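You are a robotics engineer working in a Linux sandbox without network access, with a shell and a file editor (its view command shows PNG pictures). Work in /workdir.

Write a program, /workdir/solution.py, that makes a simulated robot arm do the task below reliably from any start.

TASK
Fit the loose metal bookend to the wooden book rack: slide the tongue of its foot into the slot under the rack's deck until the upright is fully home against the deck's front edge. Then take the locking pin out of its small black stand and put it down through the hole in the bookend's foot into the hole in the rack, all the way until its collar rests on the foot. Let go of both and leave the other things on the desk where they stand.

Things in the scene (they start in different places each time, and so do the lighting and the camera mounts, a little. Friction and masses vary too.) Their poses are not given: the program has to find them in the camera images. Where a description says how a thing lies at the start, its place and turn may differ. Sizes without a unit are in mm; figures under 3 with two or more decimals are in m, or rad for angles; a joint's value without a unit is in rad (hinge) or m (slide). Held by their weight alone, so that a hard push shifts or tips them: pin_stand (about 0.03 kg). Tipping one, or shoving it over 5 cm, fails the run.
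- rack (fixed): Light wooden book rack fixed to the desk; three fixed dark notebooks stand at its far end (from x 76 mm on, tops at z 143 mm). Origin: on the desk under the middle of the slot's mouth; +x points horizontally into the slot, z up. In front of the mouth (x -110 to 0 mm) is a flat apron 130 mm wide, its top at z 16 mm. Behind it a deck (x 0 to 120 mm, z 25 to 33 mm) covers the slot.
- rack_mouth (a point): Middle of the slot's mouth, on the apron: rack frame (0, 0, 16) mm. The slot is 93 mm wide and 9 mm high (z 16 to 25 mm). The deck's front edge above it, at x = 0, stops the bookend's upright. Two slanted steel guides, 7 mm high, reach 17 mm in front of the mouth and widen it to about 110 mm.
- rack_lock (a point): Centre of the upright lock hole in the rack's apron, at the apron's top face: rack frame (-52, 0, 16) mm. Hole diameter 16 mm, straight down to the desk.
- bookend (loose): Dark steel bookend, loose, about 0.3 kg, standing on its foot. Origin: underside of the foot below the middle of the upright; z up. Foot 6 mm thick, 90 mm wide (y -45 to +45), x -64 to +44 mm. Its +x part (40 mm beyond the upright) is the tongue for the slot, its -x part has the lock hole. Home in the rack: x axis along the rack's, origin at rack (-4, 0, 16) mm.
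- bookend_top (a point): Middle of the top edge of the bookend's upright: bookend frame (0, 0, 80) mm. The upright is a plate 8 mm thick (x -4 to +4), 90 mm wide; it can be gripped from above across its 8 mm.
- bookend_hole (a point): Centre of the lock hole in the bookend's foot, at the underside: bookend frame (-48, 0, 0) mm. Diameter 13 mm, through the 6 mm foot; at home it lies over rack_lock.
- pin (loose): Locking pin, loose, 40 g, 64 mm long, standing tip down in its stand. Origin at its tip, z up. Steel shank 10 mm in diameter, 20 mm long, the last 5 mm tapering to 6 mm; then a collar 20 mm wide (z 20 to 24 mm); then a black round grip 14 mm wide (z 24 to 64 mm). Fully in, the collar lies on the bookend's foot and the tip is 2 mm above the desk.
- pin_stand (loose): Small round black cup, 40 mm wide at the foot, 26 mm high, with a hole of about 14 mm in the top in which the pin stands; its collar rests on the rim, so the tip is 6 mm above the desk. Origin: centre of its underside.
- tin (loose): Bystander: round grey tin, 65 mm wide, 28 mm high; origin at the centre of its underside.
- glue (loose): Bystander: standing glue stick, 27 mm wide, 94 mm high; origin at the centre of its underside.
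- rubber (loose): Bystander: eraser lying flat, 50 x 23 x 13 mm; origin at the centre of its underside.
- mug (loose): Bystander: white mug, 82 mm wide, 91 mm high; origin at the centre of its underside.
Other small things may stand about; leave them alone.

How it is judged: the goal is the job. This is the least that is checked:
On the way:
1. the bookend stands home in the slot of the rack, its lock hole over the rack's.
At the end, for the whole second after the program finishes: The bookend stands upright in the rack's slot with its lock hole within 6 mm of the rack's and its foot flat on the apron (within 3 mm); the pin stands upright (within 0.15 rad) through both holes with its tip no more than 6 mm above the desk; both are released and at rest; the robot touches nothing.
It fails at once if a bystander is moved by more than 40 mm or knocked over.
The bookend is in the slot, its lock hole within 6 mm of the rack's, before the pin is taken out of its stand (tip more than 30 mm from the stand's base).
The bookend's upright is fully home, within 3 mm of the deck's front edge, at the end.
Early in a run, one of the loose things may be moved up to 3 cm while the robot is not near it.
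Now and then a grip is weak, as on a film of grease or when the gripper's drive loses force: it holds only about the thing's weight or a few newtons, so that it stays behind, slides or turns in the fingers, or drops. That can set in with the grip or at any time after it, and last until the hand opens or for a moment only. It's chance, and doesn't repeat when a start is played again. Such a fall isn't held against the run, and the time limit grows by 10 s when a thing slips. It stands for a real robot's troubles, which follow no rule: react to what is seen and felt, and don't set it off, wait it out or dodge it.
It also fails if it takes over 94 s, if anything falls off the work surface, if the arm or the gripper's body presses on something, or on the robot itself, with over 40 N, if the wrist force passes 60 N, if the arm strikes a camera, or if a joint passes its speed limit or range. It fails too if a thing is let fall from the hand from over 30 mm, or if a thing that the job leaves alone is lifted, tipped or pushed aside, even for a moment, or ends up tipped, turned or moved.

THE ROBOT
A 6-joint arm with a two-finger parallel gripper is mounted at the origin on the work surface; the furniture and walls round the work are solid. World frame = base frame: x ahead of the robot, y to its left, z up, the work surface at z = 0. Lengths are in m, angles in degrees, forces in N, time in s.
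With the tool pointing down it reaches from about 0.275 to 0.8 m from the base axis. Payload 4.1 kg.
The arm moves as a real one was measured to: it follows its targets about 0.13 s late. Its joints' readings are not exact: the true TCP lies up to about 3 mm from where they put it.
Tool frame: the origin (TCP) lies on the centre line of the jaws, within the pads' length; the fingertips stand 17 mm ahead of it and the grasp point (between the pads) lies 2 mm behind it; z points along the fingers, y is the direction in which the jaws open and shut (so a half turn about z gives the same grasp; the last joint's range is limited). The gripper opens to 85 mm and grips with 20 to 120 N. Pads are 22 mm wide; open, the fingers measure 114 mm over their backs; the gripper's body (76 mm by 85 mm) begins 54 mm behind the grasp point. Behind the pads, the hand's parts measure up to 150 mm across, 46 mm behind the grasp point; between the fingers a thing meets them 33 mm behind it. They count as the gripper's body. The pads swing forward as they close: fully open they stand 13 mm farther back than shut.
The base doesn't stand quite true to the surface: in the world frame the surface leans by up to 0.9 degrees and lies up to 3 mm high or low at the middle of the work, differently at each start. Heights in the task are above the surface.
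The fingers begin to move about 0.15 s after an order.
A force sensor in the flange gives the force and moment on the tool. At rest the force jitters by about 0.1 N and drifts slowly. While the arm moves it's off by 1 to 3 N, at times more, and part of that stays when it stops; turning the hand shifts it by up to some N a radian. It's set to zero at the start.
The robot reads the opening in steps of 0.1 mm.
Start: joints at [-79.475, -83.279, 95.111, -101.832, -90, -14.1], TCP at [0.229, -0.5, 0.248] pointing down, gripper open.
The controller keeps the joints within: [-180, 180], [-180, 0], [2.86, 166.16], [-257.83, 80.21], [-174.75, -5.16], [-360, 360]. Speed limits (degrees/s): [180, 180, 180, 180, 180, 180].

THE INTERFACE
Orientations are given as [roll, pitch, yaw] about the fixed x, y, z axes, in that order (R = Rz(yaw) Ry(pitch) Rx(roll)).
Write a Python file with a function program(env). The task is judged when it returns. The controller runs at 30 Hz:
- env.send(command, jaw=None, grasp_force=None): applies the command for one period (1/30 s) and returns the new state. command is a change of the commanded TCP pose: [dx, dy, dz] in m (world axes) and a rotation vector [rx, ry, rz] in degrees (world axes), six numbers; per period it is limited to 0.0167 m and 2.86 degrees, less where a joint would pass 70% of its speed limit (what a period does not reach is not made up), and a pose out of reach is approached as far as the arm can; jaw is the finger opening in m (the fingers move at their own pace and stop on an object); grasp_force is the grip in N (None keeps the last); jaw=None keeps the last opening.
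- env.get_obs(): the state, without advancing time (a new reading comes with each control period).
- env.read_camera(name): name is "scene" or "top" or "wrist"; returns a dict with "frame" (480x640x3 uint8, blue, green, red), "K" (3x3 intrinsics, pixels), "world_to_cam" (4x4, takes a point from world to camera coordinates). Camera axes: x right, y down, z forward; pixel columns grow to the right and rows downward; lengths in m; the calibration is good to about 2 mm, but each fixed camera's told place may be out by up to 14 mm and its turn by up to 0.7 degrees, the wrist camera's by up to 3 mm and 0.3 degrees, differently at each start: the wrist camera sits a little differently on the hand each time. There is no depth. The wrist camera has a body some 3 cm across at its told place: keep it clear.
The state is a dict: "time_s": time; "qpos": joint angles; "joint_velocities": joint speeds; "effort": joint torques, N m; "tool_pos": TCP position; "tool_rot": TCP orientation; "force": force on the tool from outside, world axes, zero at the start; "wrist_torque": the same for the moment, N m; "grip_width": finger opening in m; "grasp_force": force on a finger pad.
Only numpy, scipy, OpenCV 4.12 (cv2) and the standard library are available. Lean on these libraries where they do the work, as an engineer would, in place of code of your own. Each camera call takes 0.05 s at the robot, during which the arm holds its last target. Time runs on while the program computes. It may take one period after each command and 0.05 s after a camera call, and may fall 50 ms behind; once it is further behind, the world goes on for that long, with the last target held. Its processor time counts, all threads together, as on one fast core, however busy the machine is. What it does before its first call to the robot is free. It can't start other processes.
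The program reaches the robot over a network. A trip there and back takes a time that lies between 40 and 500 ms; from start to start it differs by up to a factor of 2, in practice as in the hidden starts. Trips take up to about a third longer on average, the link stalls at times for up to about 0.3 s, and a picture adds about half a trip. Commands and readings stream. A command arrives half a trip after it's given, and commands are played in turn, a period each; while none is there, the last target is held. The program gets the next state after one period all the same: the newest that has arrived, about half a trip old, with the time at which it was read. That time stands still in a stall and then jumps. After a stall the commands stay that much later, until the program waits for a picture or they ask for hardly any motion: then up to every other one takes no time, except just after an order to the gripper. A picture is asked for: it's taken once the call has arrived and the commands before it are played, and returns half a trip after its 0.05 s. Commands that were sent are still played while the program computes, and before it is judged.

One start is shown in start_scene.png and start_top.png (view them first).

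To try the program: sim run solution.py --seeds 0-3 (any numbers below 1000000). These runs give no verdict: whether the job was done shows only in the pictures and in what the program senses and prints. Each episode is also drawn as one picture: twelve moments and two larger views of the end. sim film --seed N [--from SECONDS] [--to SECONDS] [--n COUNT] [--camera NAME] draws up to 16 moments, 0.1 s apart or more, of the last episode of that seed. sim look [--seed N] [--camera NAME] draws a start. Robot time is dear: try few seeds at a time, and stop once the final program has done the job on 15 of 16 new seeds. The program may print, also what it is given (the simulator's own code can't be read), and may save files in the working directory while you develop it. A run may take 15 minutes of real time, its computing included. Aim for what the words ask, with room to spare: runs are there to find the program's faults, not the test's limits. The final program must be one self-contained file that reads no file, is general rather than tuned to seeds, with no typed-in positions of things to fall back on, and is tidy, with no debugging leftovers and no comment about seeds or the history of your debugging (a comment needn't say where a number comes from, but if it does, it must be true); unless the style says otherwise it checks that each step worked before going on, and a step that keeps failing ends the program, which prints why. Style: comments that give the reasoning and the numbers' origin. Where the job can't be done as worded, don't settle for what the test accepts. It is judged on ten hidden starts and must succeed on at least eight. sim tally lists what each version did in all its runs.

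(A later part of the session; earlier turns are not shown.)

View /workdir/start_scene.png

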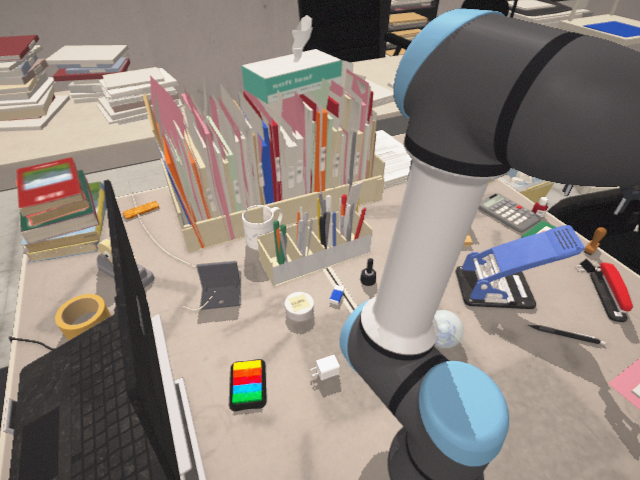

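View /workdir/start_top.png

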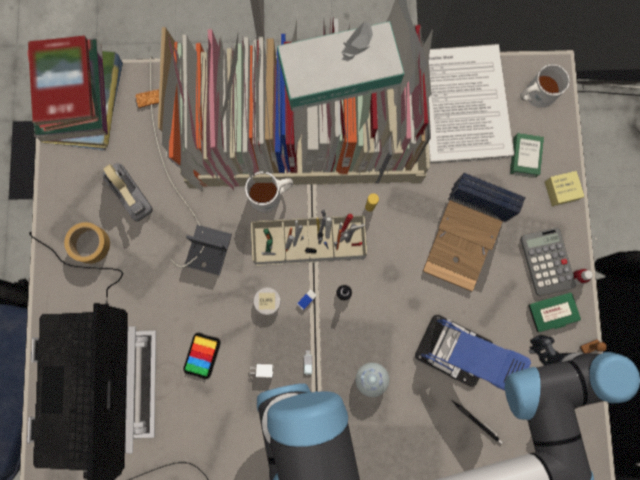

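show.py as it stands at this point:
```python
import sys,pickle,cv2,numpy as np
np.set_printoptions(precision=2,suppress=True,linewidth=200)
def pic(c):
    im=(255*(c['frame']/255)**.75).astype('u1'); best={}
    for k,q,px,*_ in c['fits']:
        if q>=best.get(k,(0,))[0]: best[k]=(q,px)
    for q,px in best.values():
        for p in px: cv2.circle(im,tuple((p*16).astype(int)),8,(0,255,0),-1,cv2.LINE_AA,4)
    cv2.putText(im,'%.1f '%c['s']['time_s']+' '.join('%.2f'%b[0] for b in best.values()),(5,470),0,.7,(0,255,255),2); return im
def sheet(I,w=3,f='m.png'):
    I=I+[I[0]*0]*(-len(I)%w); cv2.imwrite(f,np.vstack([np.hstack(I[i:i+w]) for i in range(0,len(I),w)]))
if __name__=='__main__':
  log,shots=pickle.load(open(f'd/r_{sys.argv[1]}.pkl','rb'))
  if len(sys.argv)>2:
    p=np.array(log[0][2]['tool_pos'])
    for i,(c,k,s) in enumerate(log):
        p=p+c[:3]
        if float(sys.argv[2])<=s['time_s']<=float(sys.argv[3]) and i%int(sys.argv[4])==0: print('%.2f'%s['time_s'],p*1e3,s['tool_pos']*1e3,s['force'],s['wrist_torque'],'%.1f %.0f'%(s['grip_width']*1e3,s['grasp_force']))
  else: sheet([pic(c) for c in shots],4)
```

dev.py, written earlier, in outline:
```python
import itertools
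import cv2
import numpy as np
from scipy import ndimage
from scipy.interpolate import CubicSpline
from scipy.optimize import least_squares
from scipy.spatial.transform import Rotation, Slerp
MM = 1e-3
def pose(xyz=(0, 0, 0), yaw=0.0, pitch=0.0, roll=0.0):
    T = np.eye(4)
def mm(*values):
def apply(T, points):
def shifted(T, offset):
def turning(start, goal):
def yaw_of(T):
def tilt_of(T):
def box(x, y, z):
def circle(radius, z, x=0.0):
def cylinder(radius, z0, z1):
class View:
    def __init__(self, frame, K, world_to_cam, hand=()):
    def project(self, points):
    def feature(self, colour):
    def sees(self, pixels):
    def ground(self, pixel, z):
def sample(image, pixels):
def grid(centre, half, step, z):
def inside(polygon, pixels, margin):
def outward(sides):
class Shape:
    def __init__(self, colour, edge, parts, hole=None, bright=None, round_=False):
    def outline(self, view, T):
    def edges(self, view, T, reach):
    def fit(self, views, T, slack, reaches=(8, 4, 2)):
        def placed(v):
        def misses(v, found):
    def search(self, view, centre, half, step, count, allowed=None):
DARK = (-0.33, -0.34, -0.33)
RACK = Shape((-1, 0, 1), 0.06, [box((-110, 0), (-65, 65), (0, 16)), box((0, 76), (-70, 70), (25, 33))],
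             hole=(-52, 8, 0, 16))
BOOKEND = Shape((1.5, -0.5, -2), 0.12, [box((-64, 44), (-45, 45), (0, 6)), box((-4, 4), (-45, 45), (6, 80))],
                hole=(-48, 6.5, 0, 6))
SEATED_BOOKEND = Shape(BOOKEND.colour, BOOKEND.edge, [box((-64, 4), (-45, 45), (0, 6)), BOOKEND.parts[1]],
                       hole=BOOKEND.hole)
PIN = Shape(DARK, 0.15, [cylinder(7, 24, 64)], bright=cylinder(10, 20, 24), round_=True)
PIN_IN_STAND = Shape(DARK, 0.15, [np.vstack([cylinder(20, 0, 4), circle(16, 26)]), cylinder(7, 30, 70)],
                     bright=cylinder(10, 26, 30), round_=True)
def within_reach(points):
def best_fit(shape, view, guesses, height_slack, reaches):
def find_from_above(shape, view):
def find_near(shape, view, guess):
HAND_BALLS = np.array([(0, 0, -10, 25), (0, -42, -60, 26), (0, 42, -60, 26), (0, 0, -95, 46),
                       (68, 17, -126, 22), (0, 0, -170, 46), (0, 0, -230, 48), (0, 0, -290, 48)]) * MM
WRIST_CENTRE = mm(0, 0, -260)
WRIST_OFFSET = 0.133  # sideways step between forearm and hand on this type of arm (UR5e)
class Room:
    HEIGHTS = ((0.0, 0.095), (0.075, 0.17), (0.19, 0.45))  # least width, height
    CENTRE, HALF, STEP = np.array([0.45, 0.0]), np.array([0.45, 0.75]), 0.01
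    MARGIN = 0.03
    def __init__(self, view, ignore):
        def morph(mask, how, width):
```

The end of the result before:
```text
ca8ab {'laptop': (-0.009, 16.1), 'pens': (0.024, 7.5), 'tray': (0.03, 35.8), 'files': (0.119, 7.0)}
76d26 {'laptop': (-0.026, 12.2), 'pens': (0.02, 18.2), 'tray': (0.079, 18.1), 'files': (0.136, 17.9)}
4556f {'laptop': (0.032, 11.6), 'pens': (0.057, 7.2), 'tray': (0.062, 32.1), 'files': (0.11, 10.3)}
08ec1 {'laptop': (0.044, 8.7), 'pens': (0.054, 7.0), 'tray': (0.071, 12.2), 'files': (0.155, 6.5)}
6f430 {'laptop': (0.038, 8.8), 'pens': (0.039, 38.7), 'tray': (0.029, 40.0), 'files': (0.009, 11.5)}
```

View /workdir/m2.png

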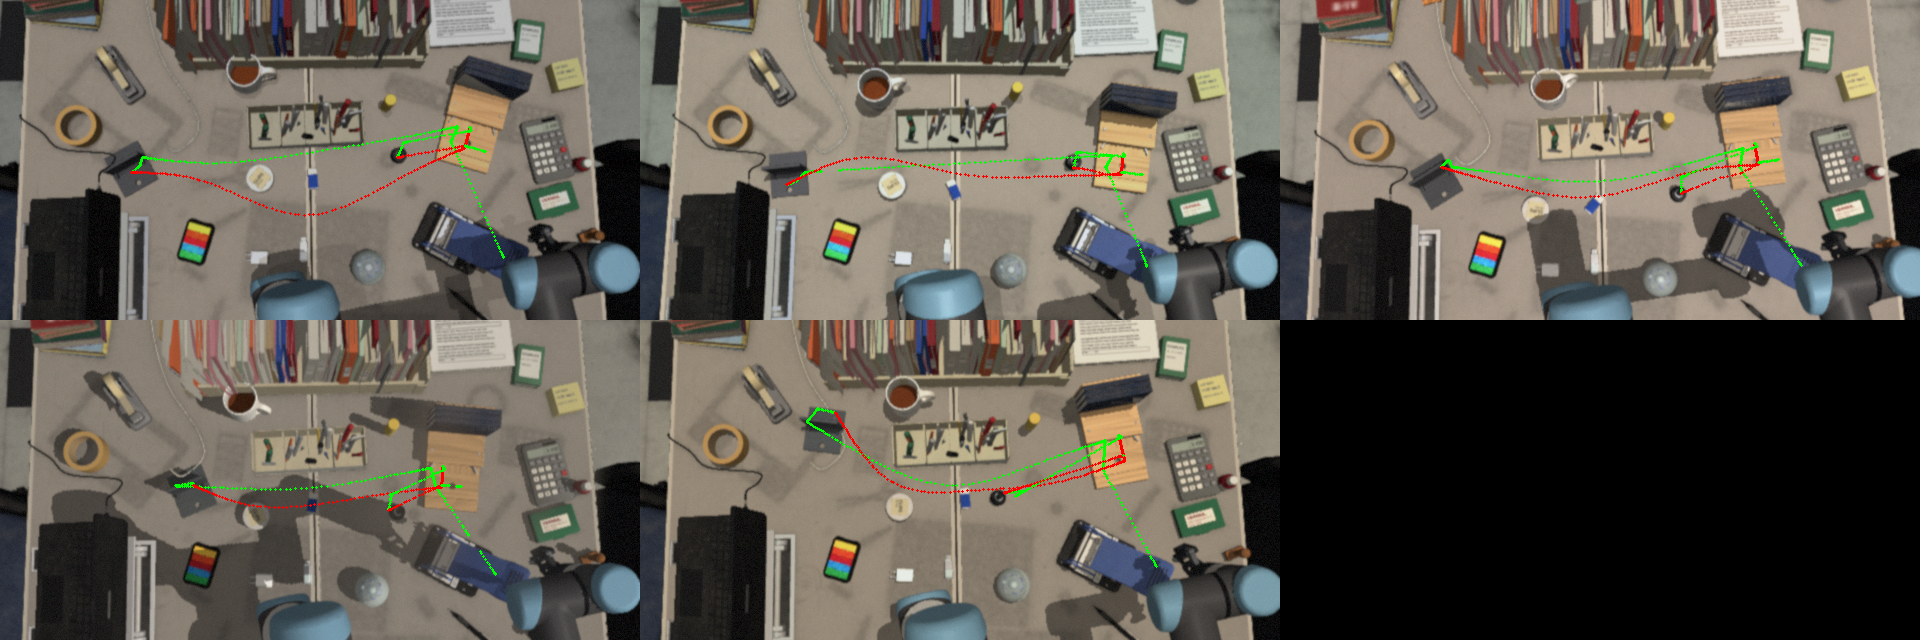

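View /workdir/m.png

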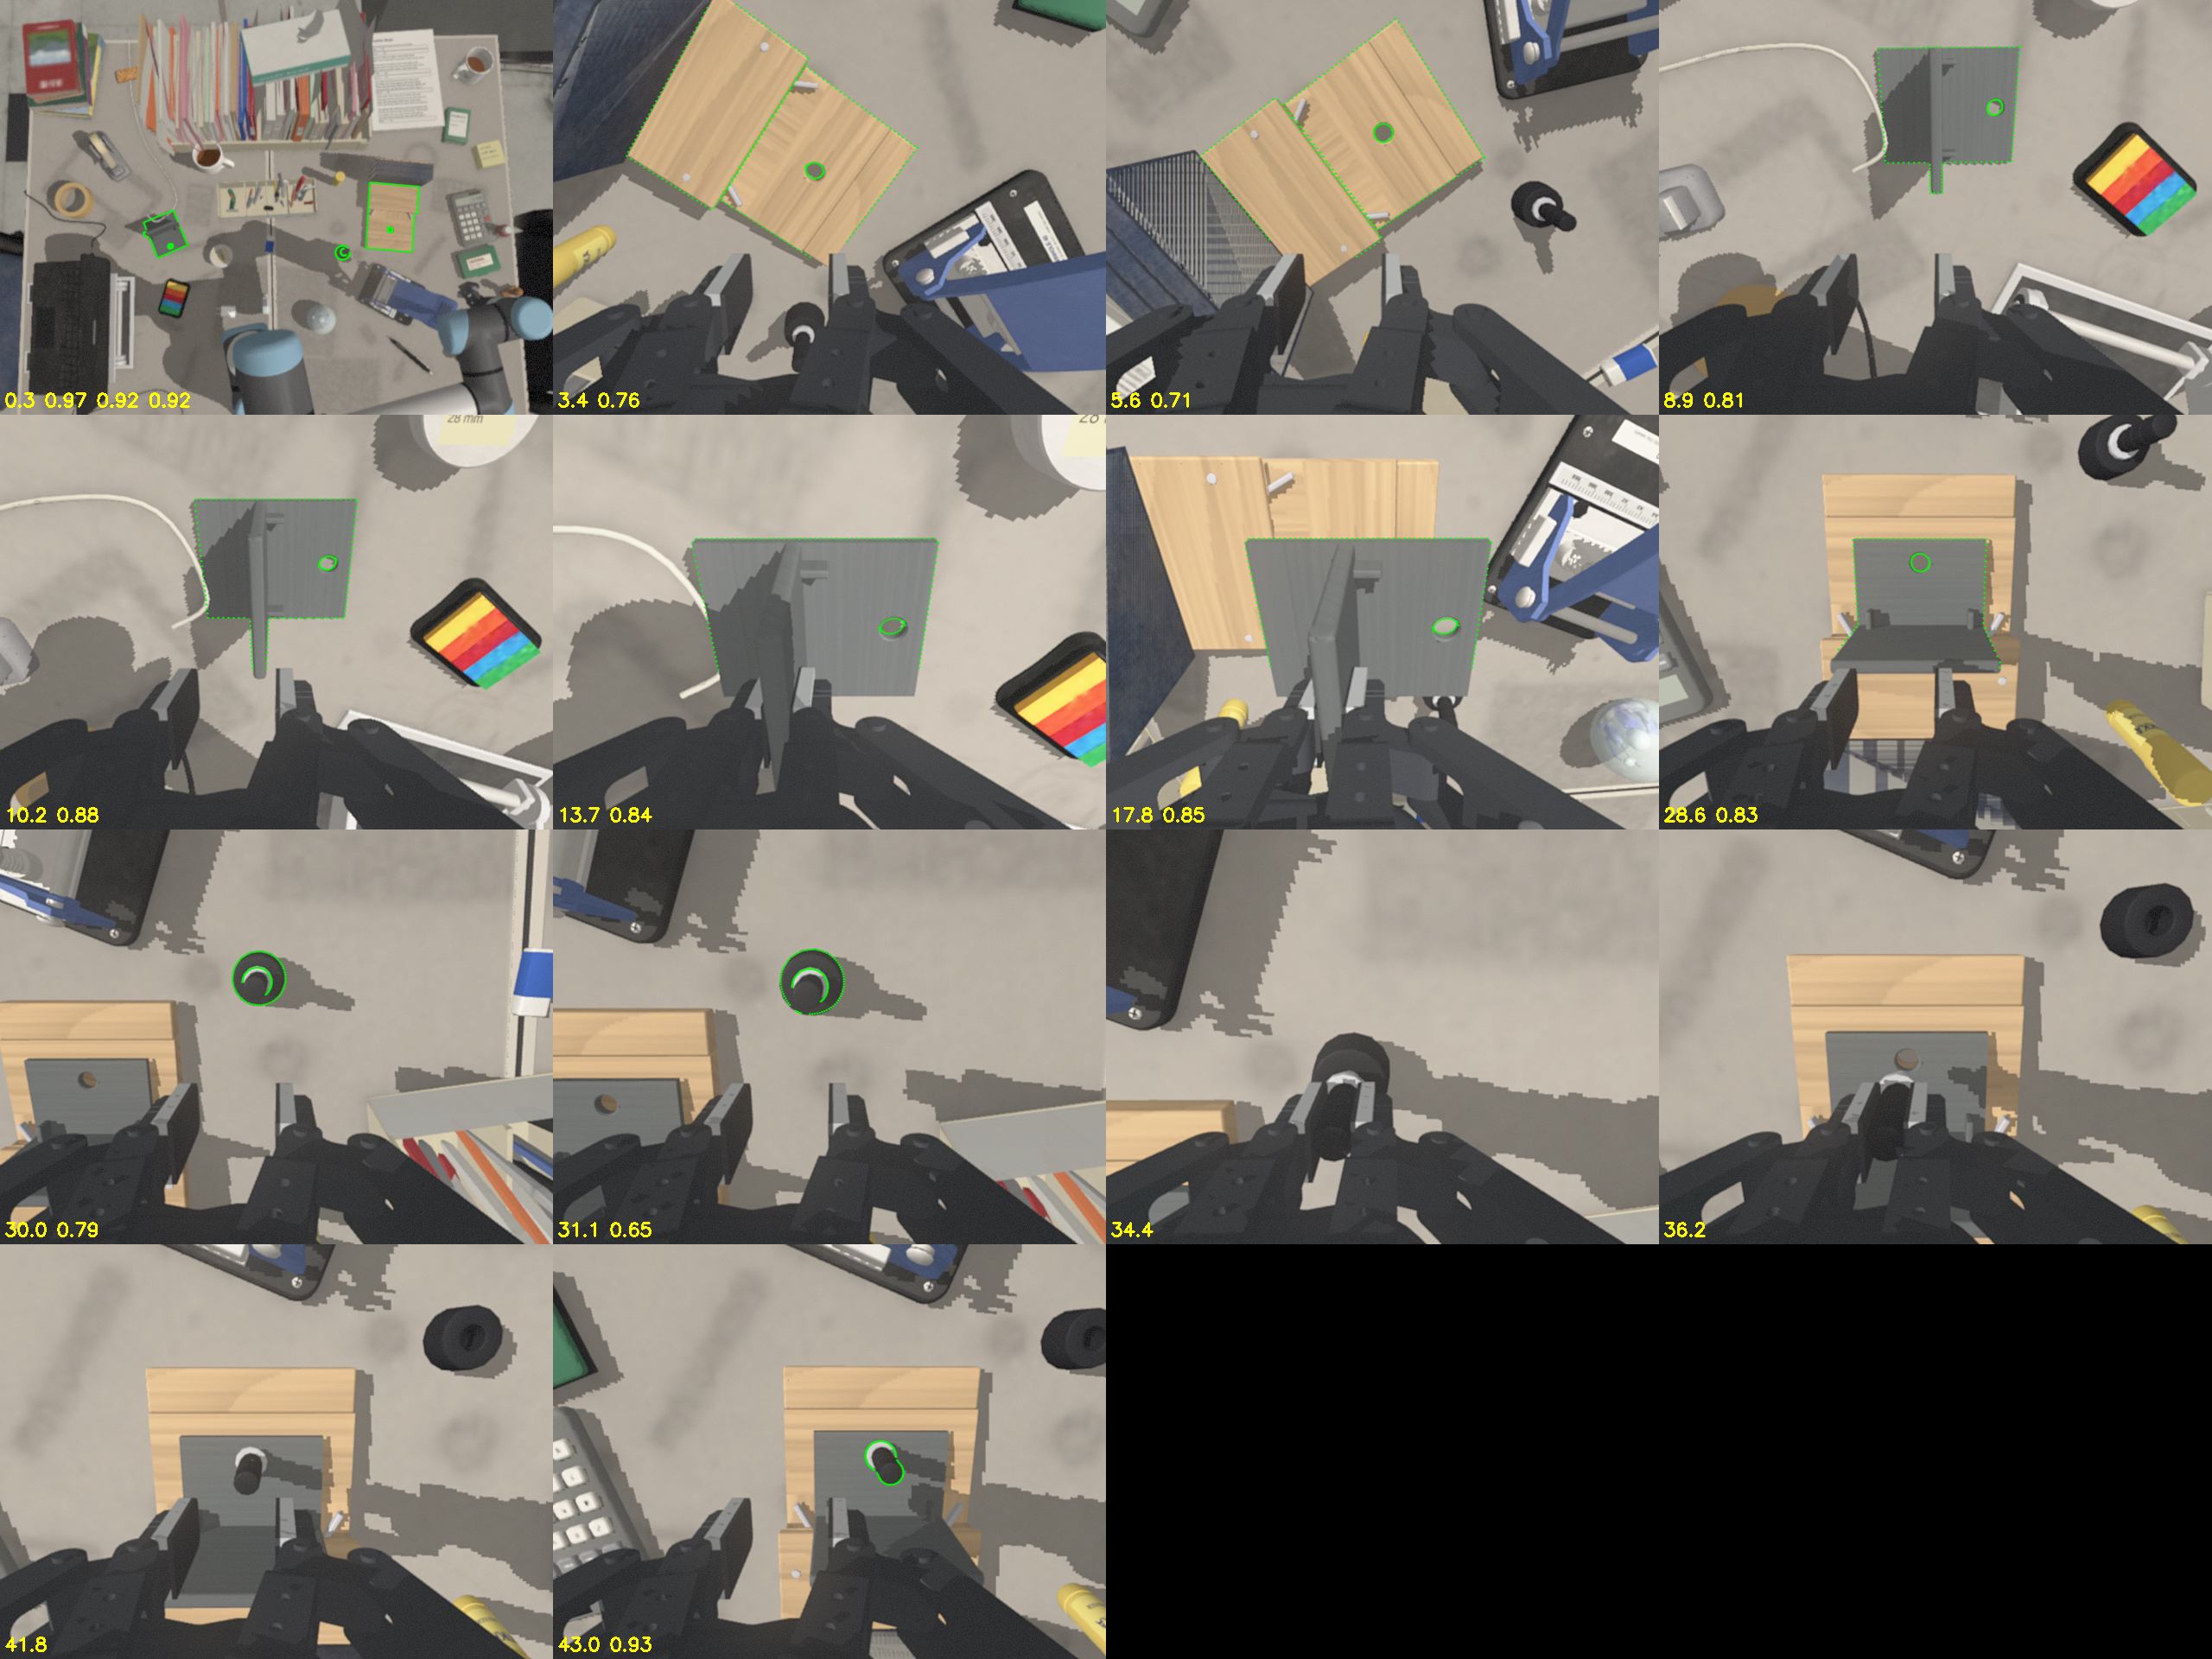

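```bash
cd /workdir; cat > t4.py <<'E'
import pickle,glob
from show import *
from dev import *
def mk(c):
    v=View(c['frame'],c['K'],c['world_to_cam']); 
    if c['fits']: v.P=c['fits'][0][4]
    if c['name']=='wrist': v.free[295:]=0
    return v
R=[pickle.load(open(f'd/r_{n}.pkl','rb')) for n in 'ca8ab 76d26 4556f 08ec1'.split()]
out=[]
for log,sh in R:
    F=np.array([s['force'] for _,_,s in log]); t=np.array([s['time_s'] for _,_,s in log]); print('free force',np.abs(F[t<19]).max(0))
    st=max(sh[-5]['fits'],key=lambda f:f[1])[3]
    for c in (sh[2],sh[-5],sh[-1]):
        T=st if c is not sh[-1] else c['fits'][0][3]
        u=mk(c).project(apply(T,mm(0,0,30))); out.append(cv2.resize(cv2.getRectSubPix((255*(c['frame']/255)**.6).astype('u1'),(110,110),tuple(u)),None,fx=3,fy=3,interpolation=cv2.INTER_CUBIC))
sheet(out,6)
for rim in (16,17,18,19,20):
  for top in (70,68):
    S=Shape(DARK,.15,[np.vstack([cylinder(20,0,3),circle(rim,26)]),np.vstack([cylinder(7,30,top),circle(5,70)])],bright=cylinder(10,26,30),round_=True); o=[]
    for log,sh in R:
        st=max(sh[-5]['fits'],key=lambda f:f[1])[3]
        for c in sh[-6:-4]:
            T,q=S.fit([mk(c)],st,(10,10,5,0,0,0)); o.append((T[2,3]*1e3,q))
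    o=np.array(o); print(rim,top,o[:,0],o[:,1].mean())
for w in (69,70,71):
  S=Shape(RACK.colour,RACK.edge,[box((-110,70),(-65,65),(0,16)),box((0,76),(-w,w),(25,33))],hole=RACK.hole); o=[]
  for log,sh in R:
    for c in sh[1:3]:
        T,q=find_near(S,mk(c),max(c['fits'],key=lambda f:f[1])[3]); o.append((T[2,3]*1e3,yaw_of(T),q))
  print(w,np.array(o).T)
E
python3 t4.py
```

View /workdir/m.png

```text
free force [3.76 5.12 5.64]
free force [ 6.45 18.24 14.18]
free force [3.78 4.08 6.61]
free force [5.34 3.6  8.32]
16 70 [-2.37 -1.9  -4.95  0.64  0.2   0.11  2.79  1.56] 0.8062339350581169
16 68 [-2.37 -3.43 -4.95  0.67  0.2  -2.47  2.79  3.31] 0.8020429536700249
17 70 [-4.75 -3.06 -6.82 -2.26 -1.13 -0.88 -1.29  0.52] 0.9297030195593834
17 68 [-4.75 -2.89 -6.82 -2.26 -1.13 -0.82 -1.29  0.43] 0.9284366443753242
18 70 [-10.87  -7.99 -11.02  -6.54  -6.72  -5.05  -5.93  -3.51] 0.9750178903341293
18 68 [-10.87  -7.99 -11.02  -6.54  -6.72  -5.05  -5.93  -3.51] 0.9750178903341293
19 70 [-18.86 -14.87 -18.99 -14.53 -14.48 -11.98 -13.7  -10.67] 0.9248120933771133
19 68 [-18.86 -14.87 -18.99 -14.53 -14.48 -11.98 -13.7  -10.67] 0.9248120933771133
20 70 [-27.71 -22.75 -29.24 -21.89 -23.69 -19.24 -22.74 -18.07] 0.8559559285640717
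20 68 [-27.71 -22.75 -29.26 -21.89 -23.69 -19.24 -22.74 -18.07] 0.8560788631439209
69 [[ -1.59  -0.98  -0.66   0.05   3.37   4.07   5.81   6.33]
 [-16.82 -17.06  -7.78  -8.14   6.84   6.53  -5.77  -6.05]
 [  0.94   0.96   0.87   0.96   0.98   0.96   0.88   0.96]]
70 [[ -2.16  -1.61  -1.16  -0.32   2.75   3.6    5.36   6.01]
 [-17.03 -16.71  -7.95  -7.89   6.54   6.91  -5.85  -5.71]
 [  0.97   0.98   0.92   0.99   0.97   0.95   0.98   0.96]]
71 [[ -1.97  -2.    -1.09  -0.79   2.46   3.54   5.54   6.03]
 [-17.12 -16.37  -8.07  -7.51   6.31   7.23  -5.72  -5.64]
 [  0.8    0.92   0.78   0.94   0.9    0.88   0.77   0.84]]
```

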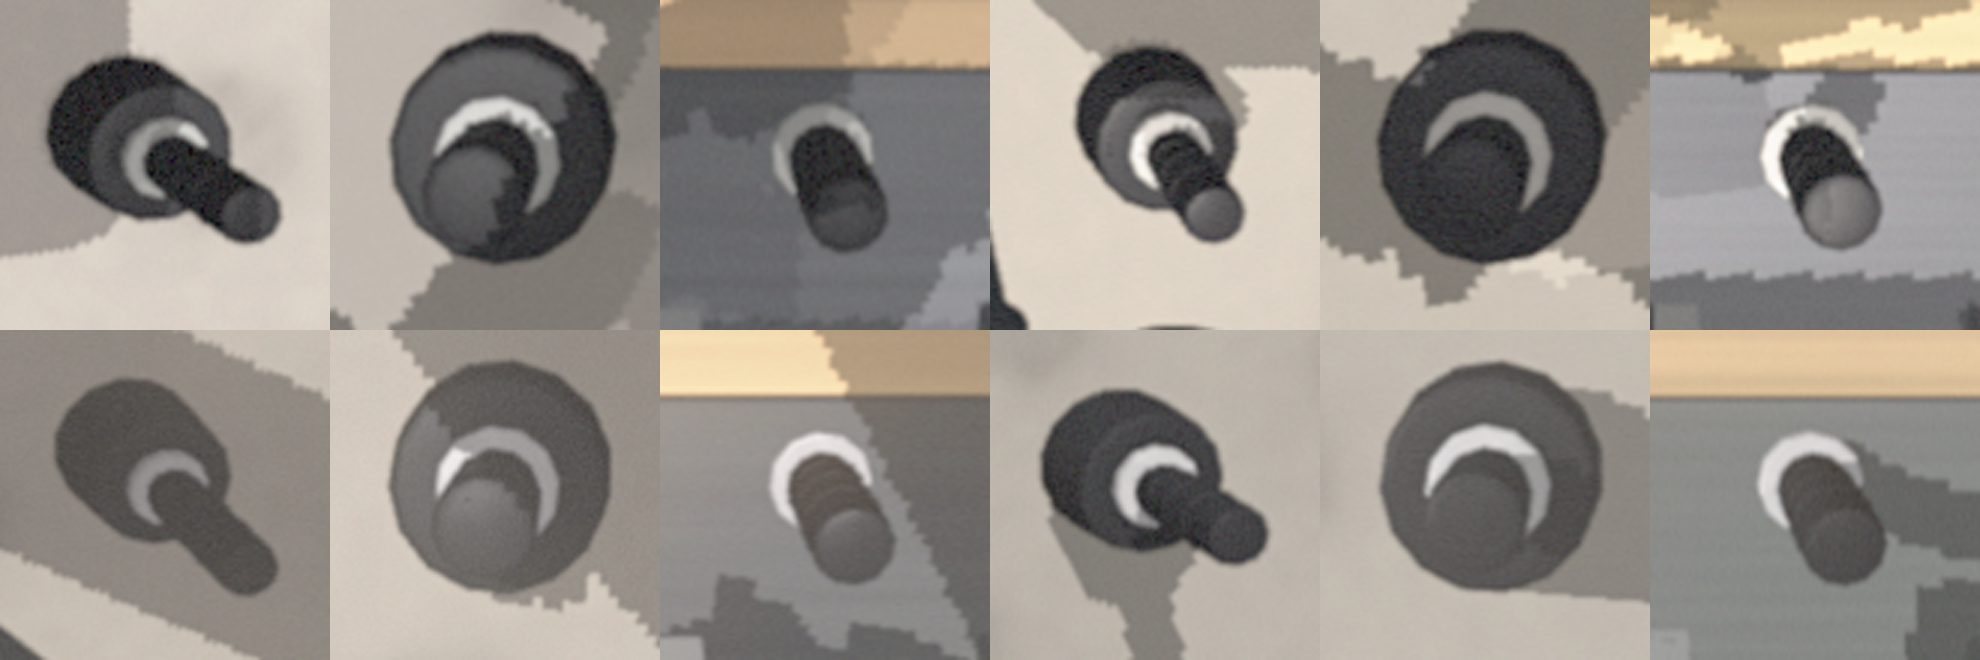

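```bash
cd /workdir; python3 show.py 76d26 11 18 4; sim film --seed 31 --from 15.5 --to 17.5 --n 8 --camera wrist
```

```text
11.09 [434.67 355.79 153.59] [435.5  354.92 154.96] [-0.15 -0.83 -0.31] [-0.65 -0.05 -0.  ] 32.0 0
11.22 [434.67 355.79 153.59] [434.74 355.71 153.73] [ 0.   -1.7   0.24] [-0.65 -0.08 -0.01] 32.0 0
11.82 [434.05 357.75 149.77] [434.68 355.79 153.59] [ 0.56 -1.37  0.22] [-0.65 -0.08 -0.03] 32.0 0
11.96 [431.7  365.17 135.34] [434.68 355.92 153.39] [ 0.73 -1.97  0.53] [-0.65 -0.09 -0.03] 32.0 0
12.01 [428.92 373.91 118.32] [434.59 356.47 152.42] [ 0.89 -1.86  1.12] [-0.67 -0.09 -0.02] 32.0 0
12.22 [427.35 378.87 108.67] [432.02 363.89 137.7 ] [-0.51 -1.99 -0.76] [-0.66 -0.07 -0.03] 32.0 0
12.36 [427.28 379.09 108.24] [430.94 368.39 129.34] [-0.18 -1.72 -0.8 ] [-0.66 -0.1  -0.03] 32.0 0
12.49 [427.28 379.09 108.24] [428.51 375.25 115.62] [ 0.27 -0.93 -1.67] [-0.65 -0.06 -0.02] 32.0 0
12.62 [427.28 379.09 108.24] [427.32 378.49 109.21] [-0.07 -0.59 -0.36] [-0.67 -0.07 -0.01] 32.0 0
12.75 [427.28 379.09 108.24] [427.26 379.02 108.33] [ 0.1  -1.47  0.39] [-0.67 -0.08 -0.02] 32.0 0
12.89 [427.28 379.09 104.96] [427.28 379.08 108.24] [ 0.32 -1.09  0.37] [-0.66 -0.08 -0.02] 32.0 0
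13.03 [427.28 379.09  96.09] [427.31 379.1  107.97] [-0.58 -1.76  0.53] [-0.63 -0.07 -0.01] 32.0 0
13.15 [427.28 379.09  84.2 ] [427.37 379.14 104.69] [-0.62 -1.31  0.32] [-0.63 -0.08 -0.02] 32.0 0
13.29 [427.28 379.09  72.76] [427.37 379.13  95.61] [ 0.72 -1.23 -0.49] [-0.65 -0.09 -0.04] 32.0 0
13.42 [427.28 379.09  65.1 ] [427.35 379.12  84.85] [-0.68 -1.84 -0.08] [-0.65 -0.07 -0.02] 32.0 0
13.46 [427.28 379.09  63.24] [427.33 379.11  81.18] [ 1.33 -2.08 -1.42] [-0.68 -0.09 -0.02] 32.0 0
13.69 [427.28 379.09  63.24] [427.2  379.04  66.4 ] [ 0.47 -1.19 -0.47] [-0.69 -0.08 -0.01] 32.0 0
13.82 [427.28 379.09  63.24] [427.26 379.07  63.98] [ 0.35 -0.87  0.52] [-0.66 -0.08 -0.01] 32.0 0
13.96 [427.28 379.09  63.24] [427.27 379.08  63.3 ] [ 0.14 -1.28 -0.19] [-0.67 -0.08 -0.02] 32.0 0
14.09 [427.28 379.09  63.24] [427.28 379.09  63.24] [ 0.3  -0.87 -0.37] [-0.67 -0.08 -0.02] 32.0 0
14.22 [427.28 379.09  63.24] [427.28 379.09  63.23] [-0.05 -0.96 -0.41] [-0.66 -0.08 -0.01] 31.5 0
14.36 [427.28 379.09  63.24] [427.28 379.09  63.23] [ 0.28 -1.05 -0.33] [-0.66 -0.07 -0.02] 12.4 0
14.49 [427.28 379.09  63.24] [427.63 379.22  63.65] [ 0.77 -0.99  3.19] [-0.32 -0.51 -0.1 ] 7.1 79
14.62 [427.28 379.09  63.69] [427.62 379.22  63.64] [ 0.78 -0.94  2.99] [-0.33 -0.52 -0.09] 7.1 79
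14.76 [427.28 379.09  71.53] [427.63 379.22  63.65] [ 0.96 -0.98  3.04] [-0.32 -0.53 -0.1 ] 7.1 79
14.89 [427.28 379.09  75.24] [427.09 378.93  64.81] [ 0.42 -1.96 -4.75] [-1.09 -0.13 -0.01] 7.1 78
15.03 [427.28 379.09  75.24] [427.15 378.98  71.45] [ 1.29 -0.91 -2.83] [-0.98 -0.15 -0.04] 7.1 78
15.16 [427.28 379.09  75.24] [427.19 379.    74.57] [ 0.88 -1.76 -4.48] [-1.01 -0.15 -0.03] 7.1 78
15.62 [427.28 379.09  75.74] [427.12 378.96  74.94] [ 0.46 -1.69 -3.8 ] [-1.02 -0.15 -0.04] 7.1 78
15.75 [427.28 379.09  87.3 ] [427.11 378.97  74.94] [ 0.53 -1.6  -4.04] [-1.01 -0.15 -0.03] 7.1 78
15.88 [427.28 379.09 110.71] [426.99 378.9   77.08] [ 0.58 -2.69 -5.43] [-1.08 -0.16 -0.03] 7.1 78
16.02 [427.28 379.09 138.53] [426.98 378.89  89.6 ] [-0.65 -0.1  -3.39] [-1.07 -0.15 -0.03] 7.1 78
16.15 [427.28 379.09 161.94] [427.21 378.98 112.77] [ 0.31 -0.65 -4.55] [-1.04 -0.16 -0.03] 7.1 78
16.28 [427.28 379.09 173.5 ] [427.33 378.56 138.99] [ 1.26 -0.83 -2.36] [-0.9  -0.25 -0.08] 7.0 80
16.42 [427.93 377.85 174.  ] [427.66 378.64 161.26] [ 4.17 -6.48 -5.17] [-2.26 -0.97  0.13] 7.0 80
16.55 [430.82 372.36 174.  ] [427.9  378.37 171.72] [ 5.65 -8.18 -3.61] [-2.16 -1.04  0.06] 7.0 80
16.68 [435.95 362.54 174.  ] [428.16 377.19 173.48] [ 0.38 -1.79 -3.86] [-0.97 -0.12 -0.02] 7.0 79
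16.81 [443.21 348.52 174.  ] [430.74 372.1  173.65] [-0.54 -0.89 -3.61] [-0.95 -0.11  0.01] 7.0 79
16.95 [452.36 330.29 174.  ] [436.11 361.85 173.67] [-1.05 -0.25 -2.99] [-0.94 -0.11  0.01] 7.0 79
17.08 [462.91 307.96 174.  ] [443.38 347.84 173.68] [ 0.79 -0.6  -4.29] [-0.94 -0.11 -0.  ] 7.0 79
17.21 [474.1  281.45 174.  ] [451.91 330.87 173.68] [-1.06 -1.24 -4.49] [-0.95 -0.12 -0.  ] 7.0 79
17.35 [484.54 250.89 174.  ] [463.04 307.31 173.68] [ 0.33 -1.74 -2.31] [-0.94 -0.11 -0.01] 7.0 79
17.48 [492.27 216.1  174.  ] [474.14 280.79 173.68] [ 0.46 -0.67 -3.18] [-0.95 -0.13 -0.02] 7.0 79
17.62 [494.85 177.6  174.  ] [484.42 250.12 173.68] [-0.76 -1.16 -1.49] [-0.95 -0.15 -0.05] 7.0 79
17.75 [491.91 136.7  174.  ] [491.86 215.3  173.68] [ 1.01 -1.73 -3.88] [-0.96 -0.18 -0.07] 7.0 79
17.88 [484.57  94.34 174.  ] [494.38 179.38 173.67] [ 0.7  -0.7  -3.82] [-0.97 -0.16 -0.05] 7.0 79
picture: /workdir/pics/part_0_31.png
```

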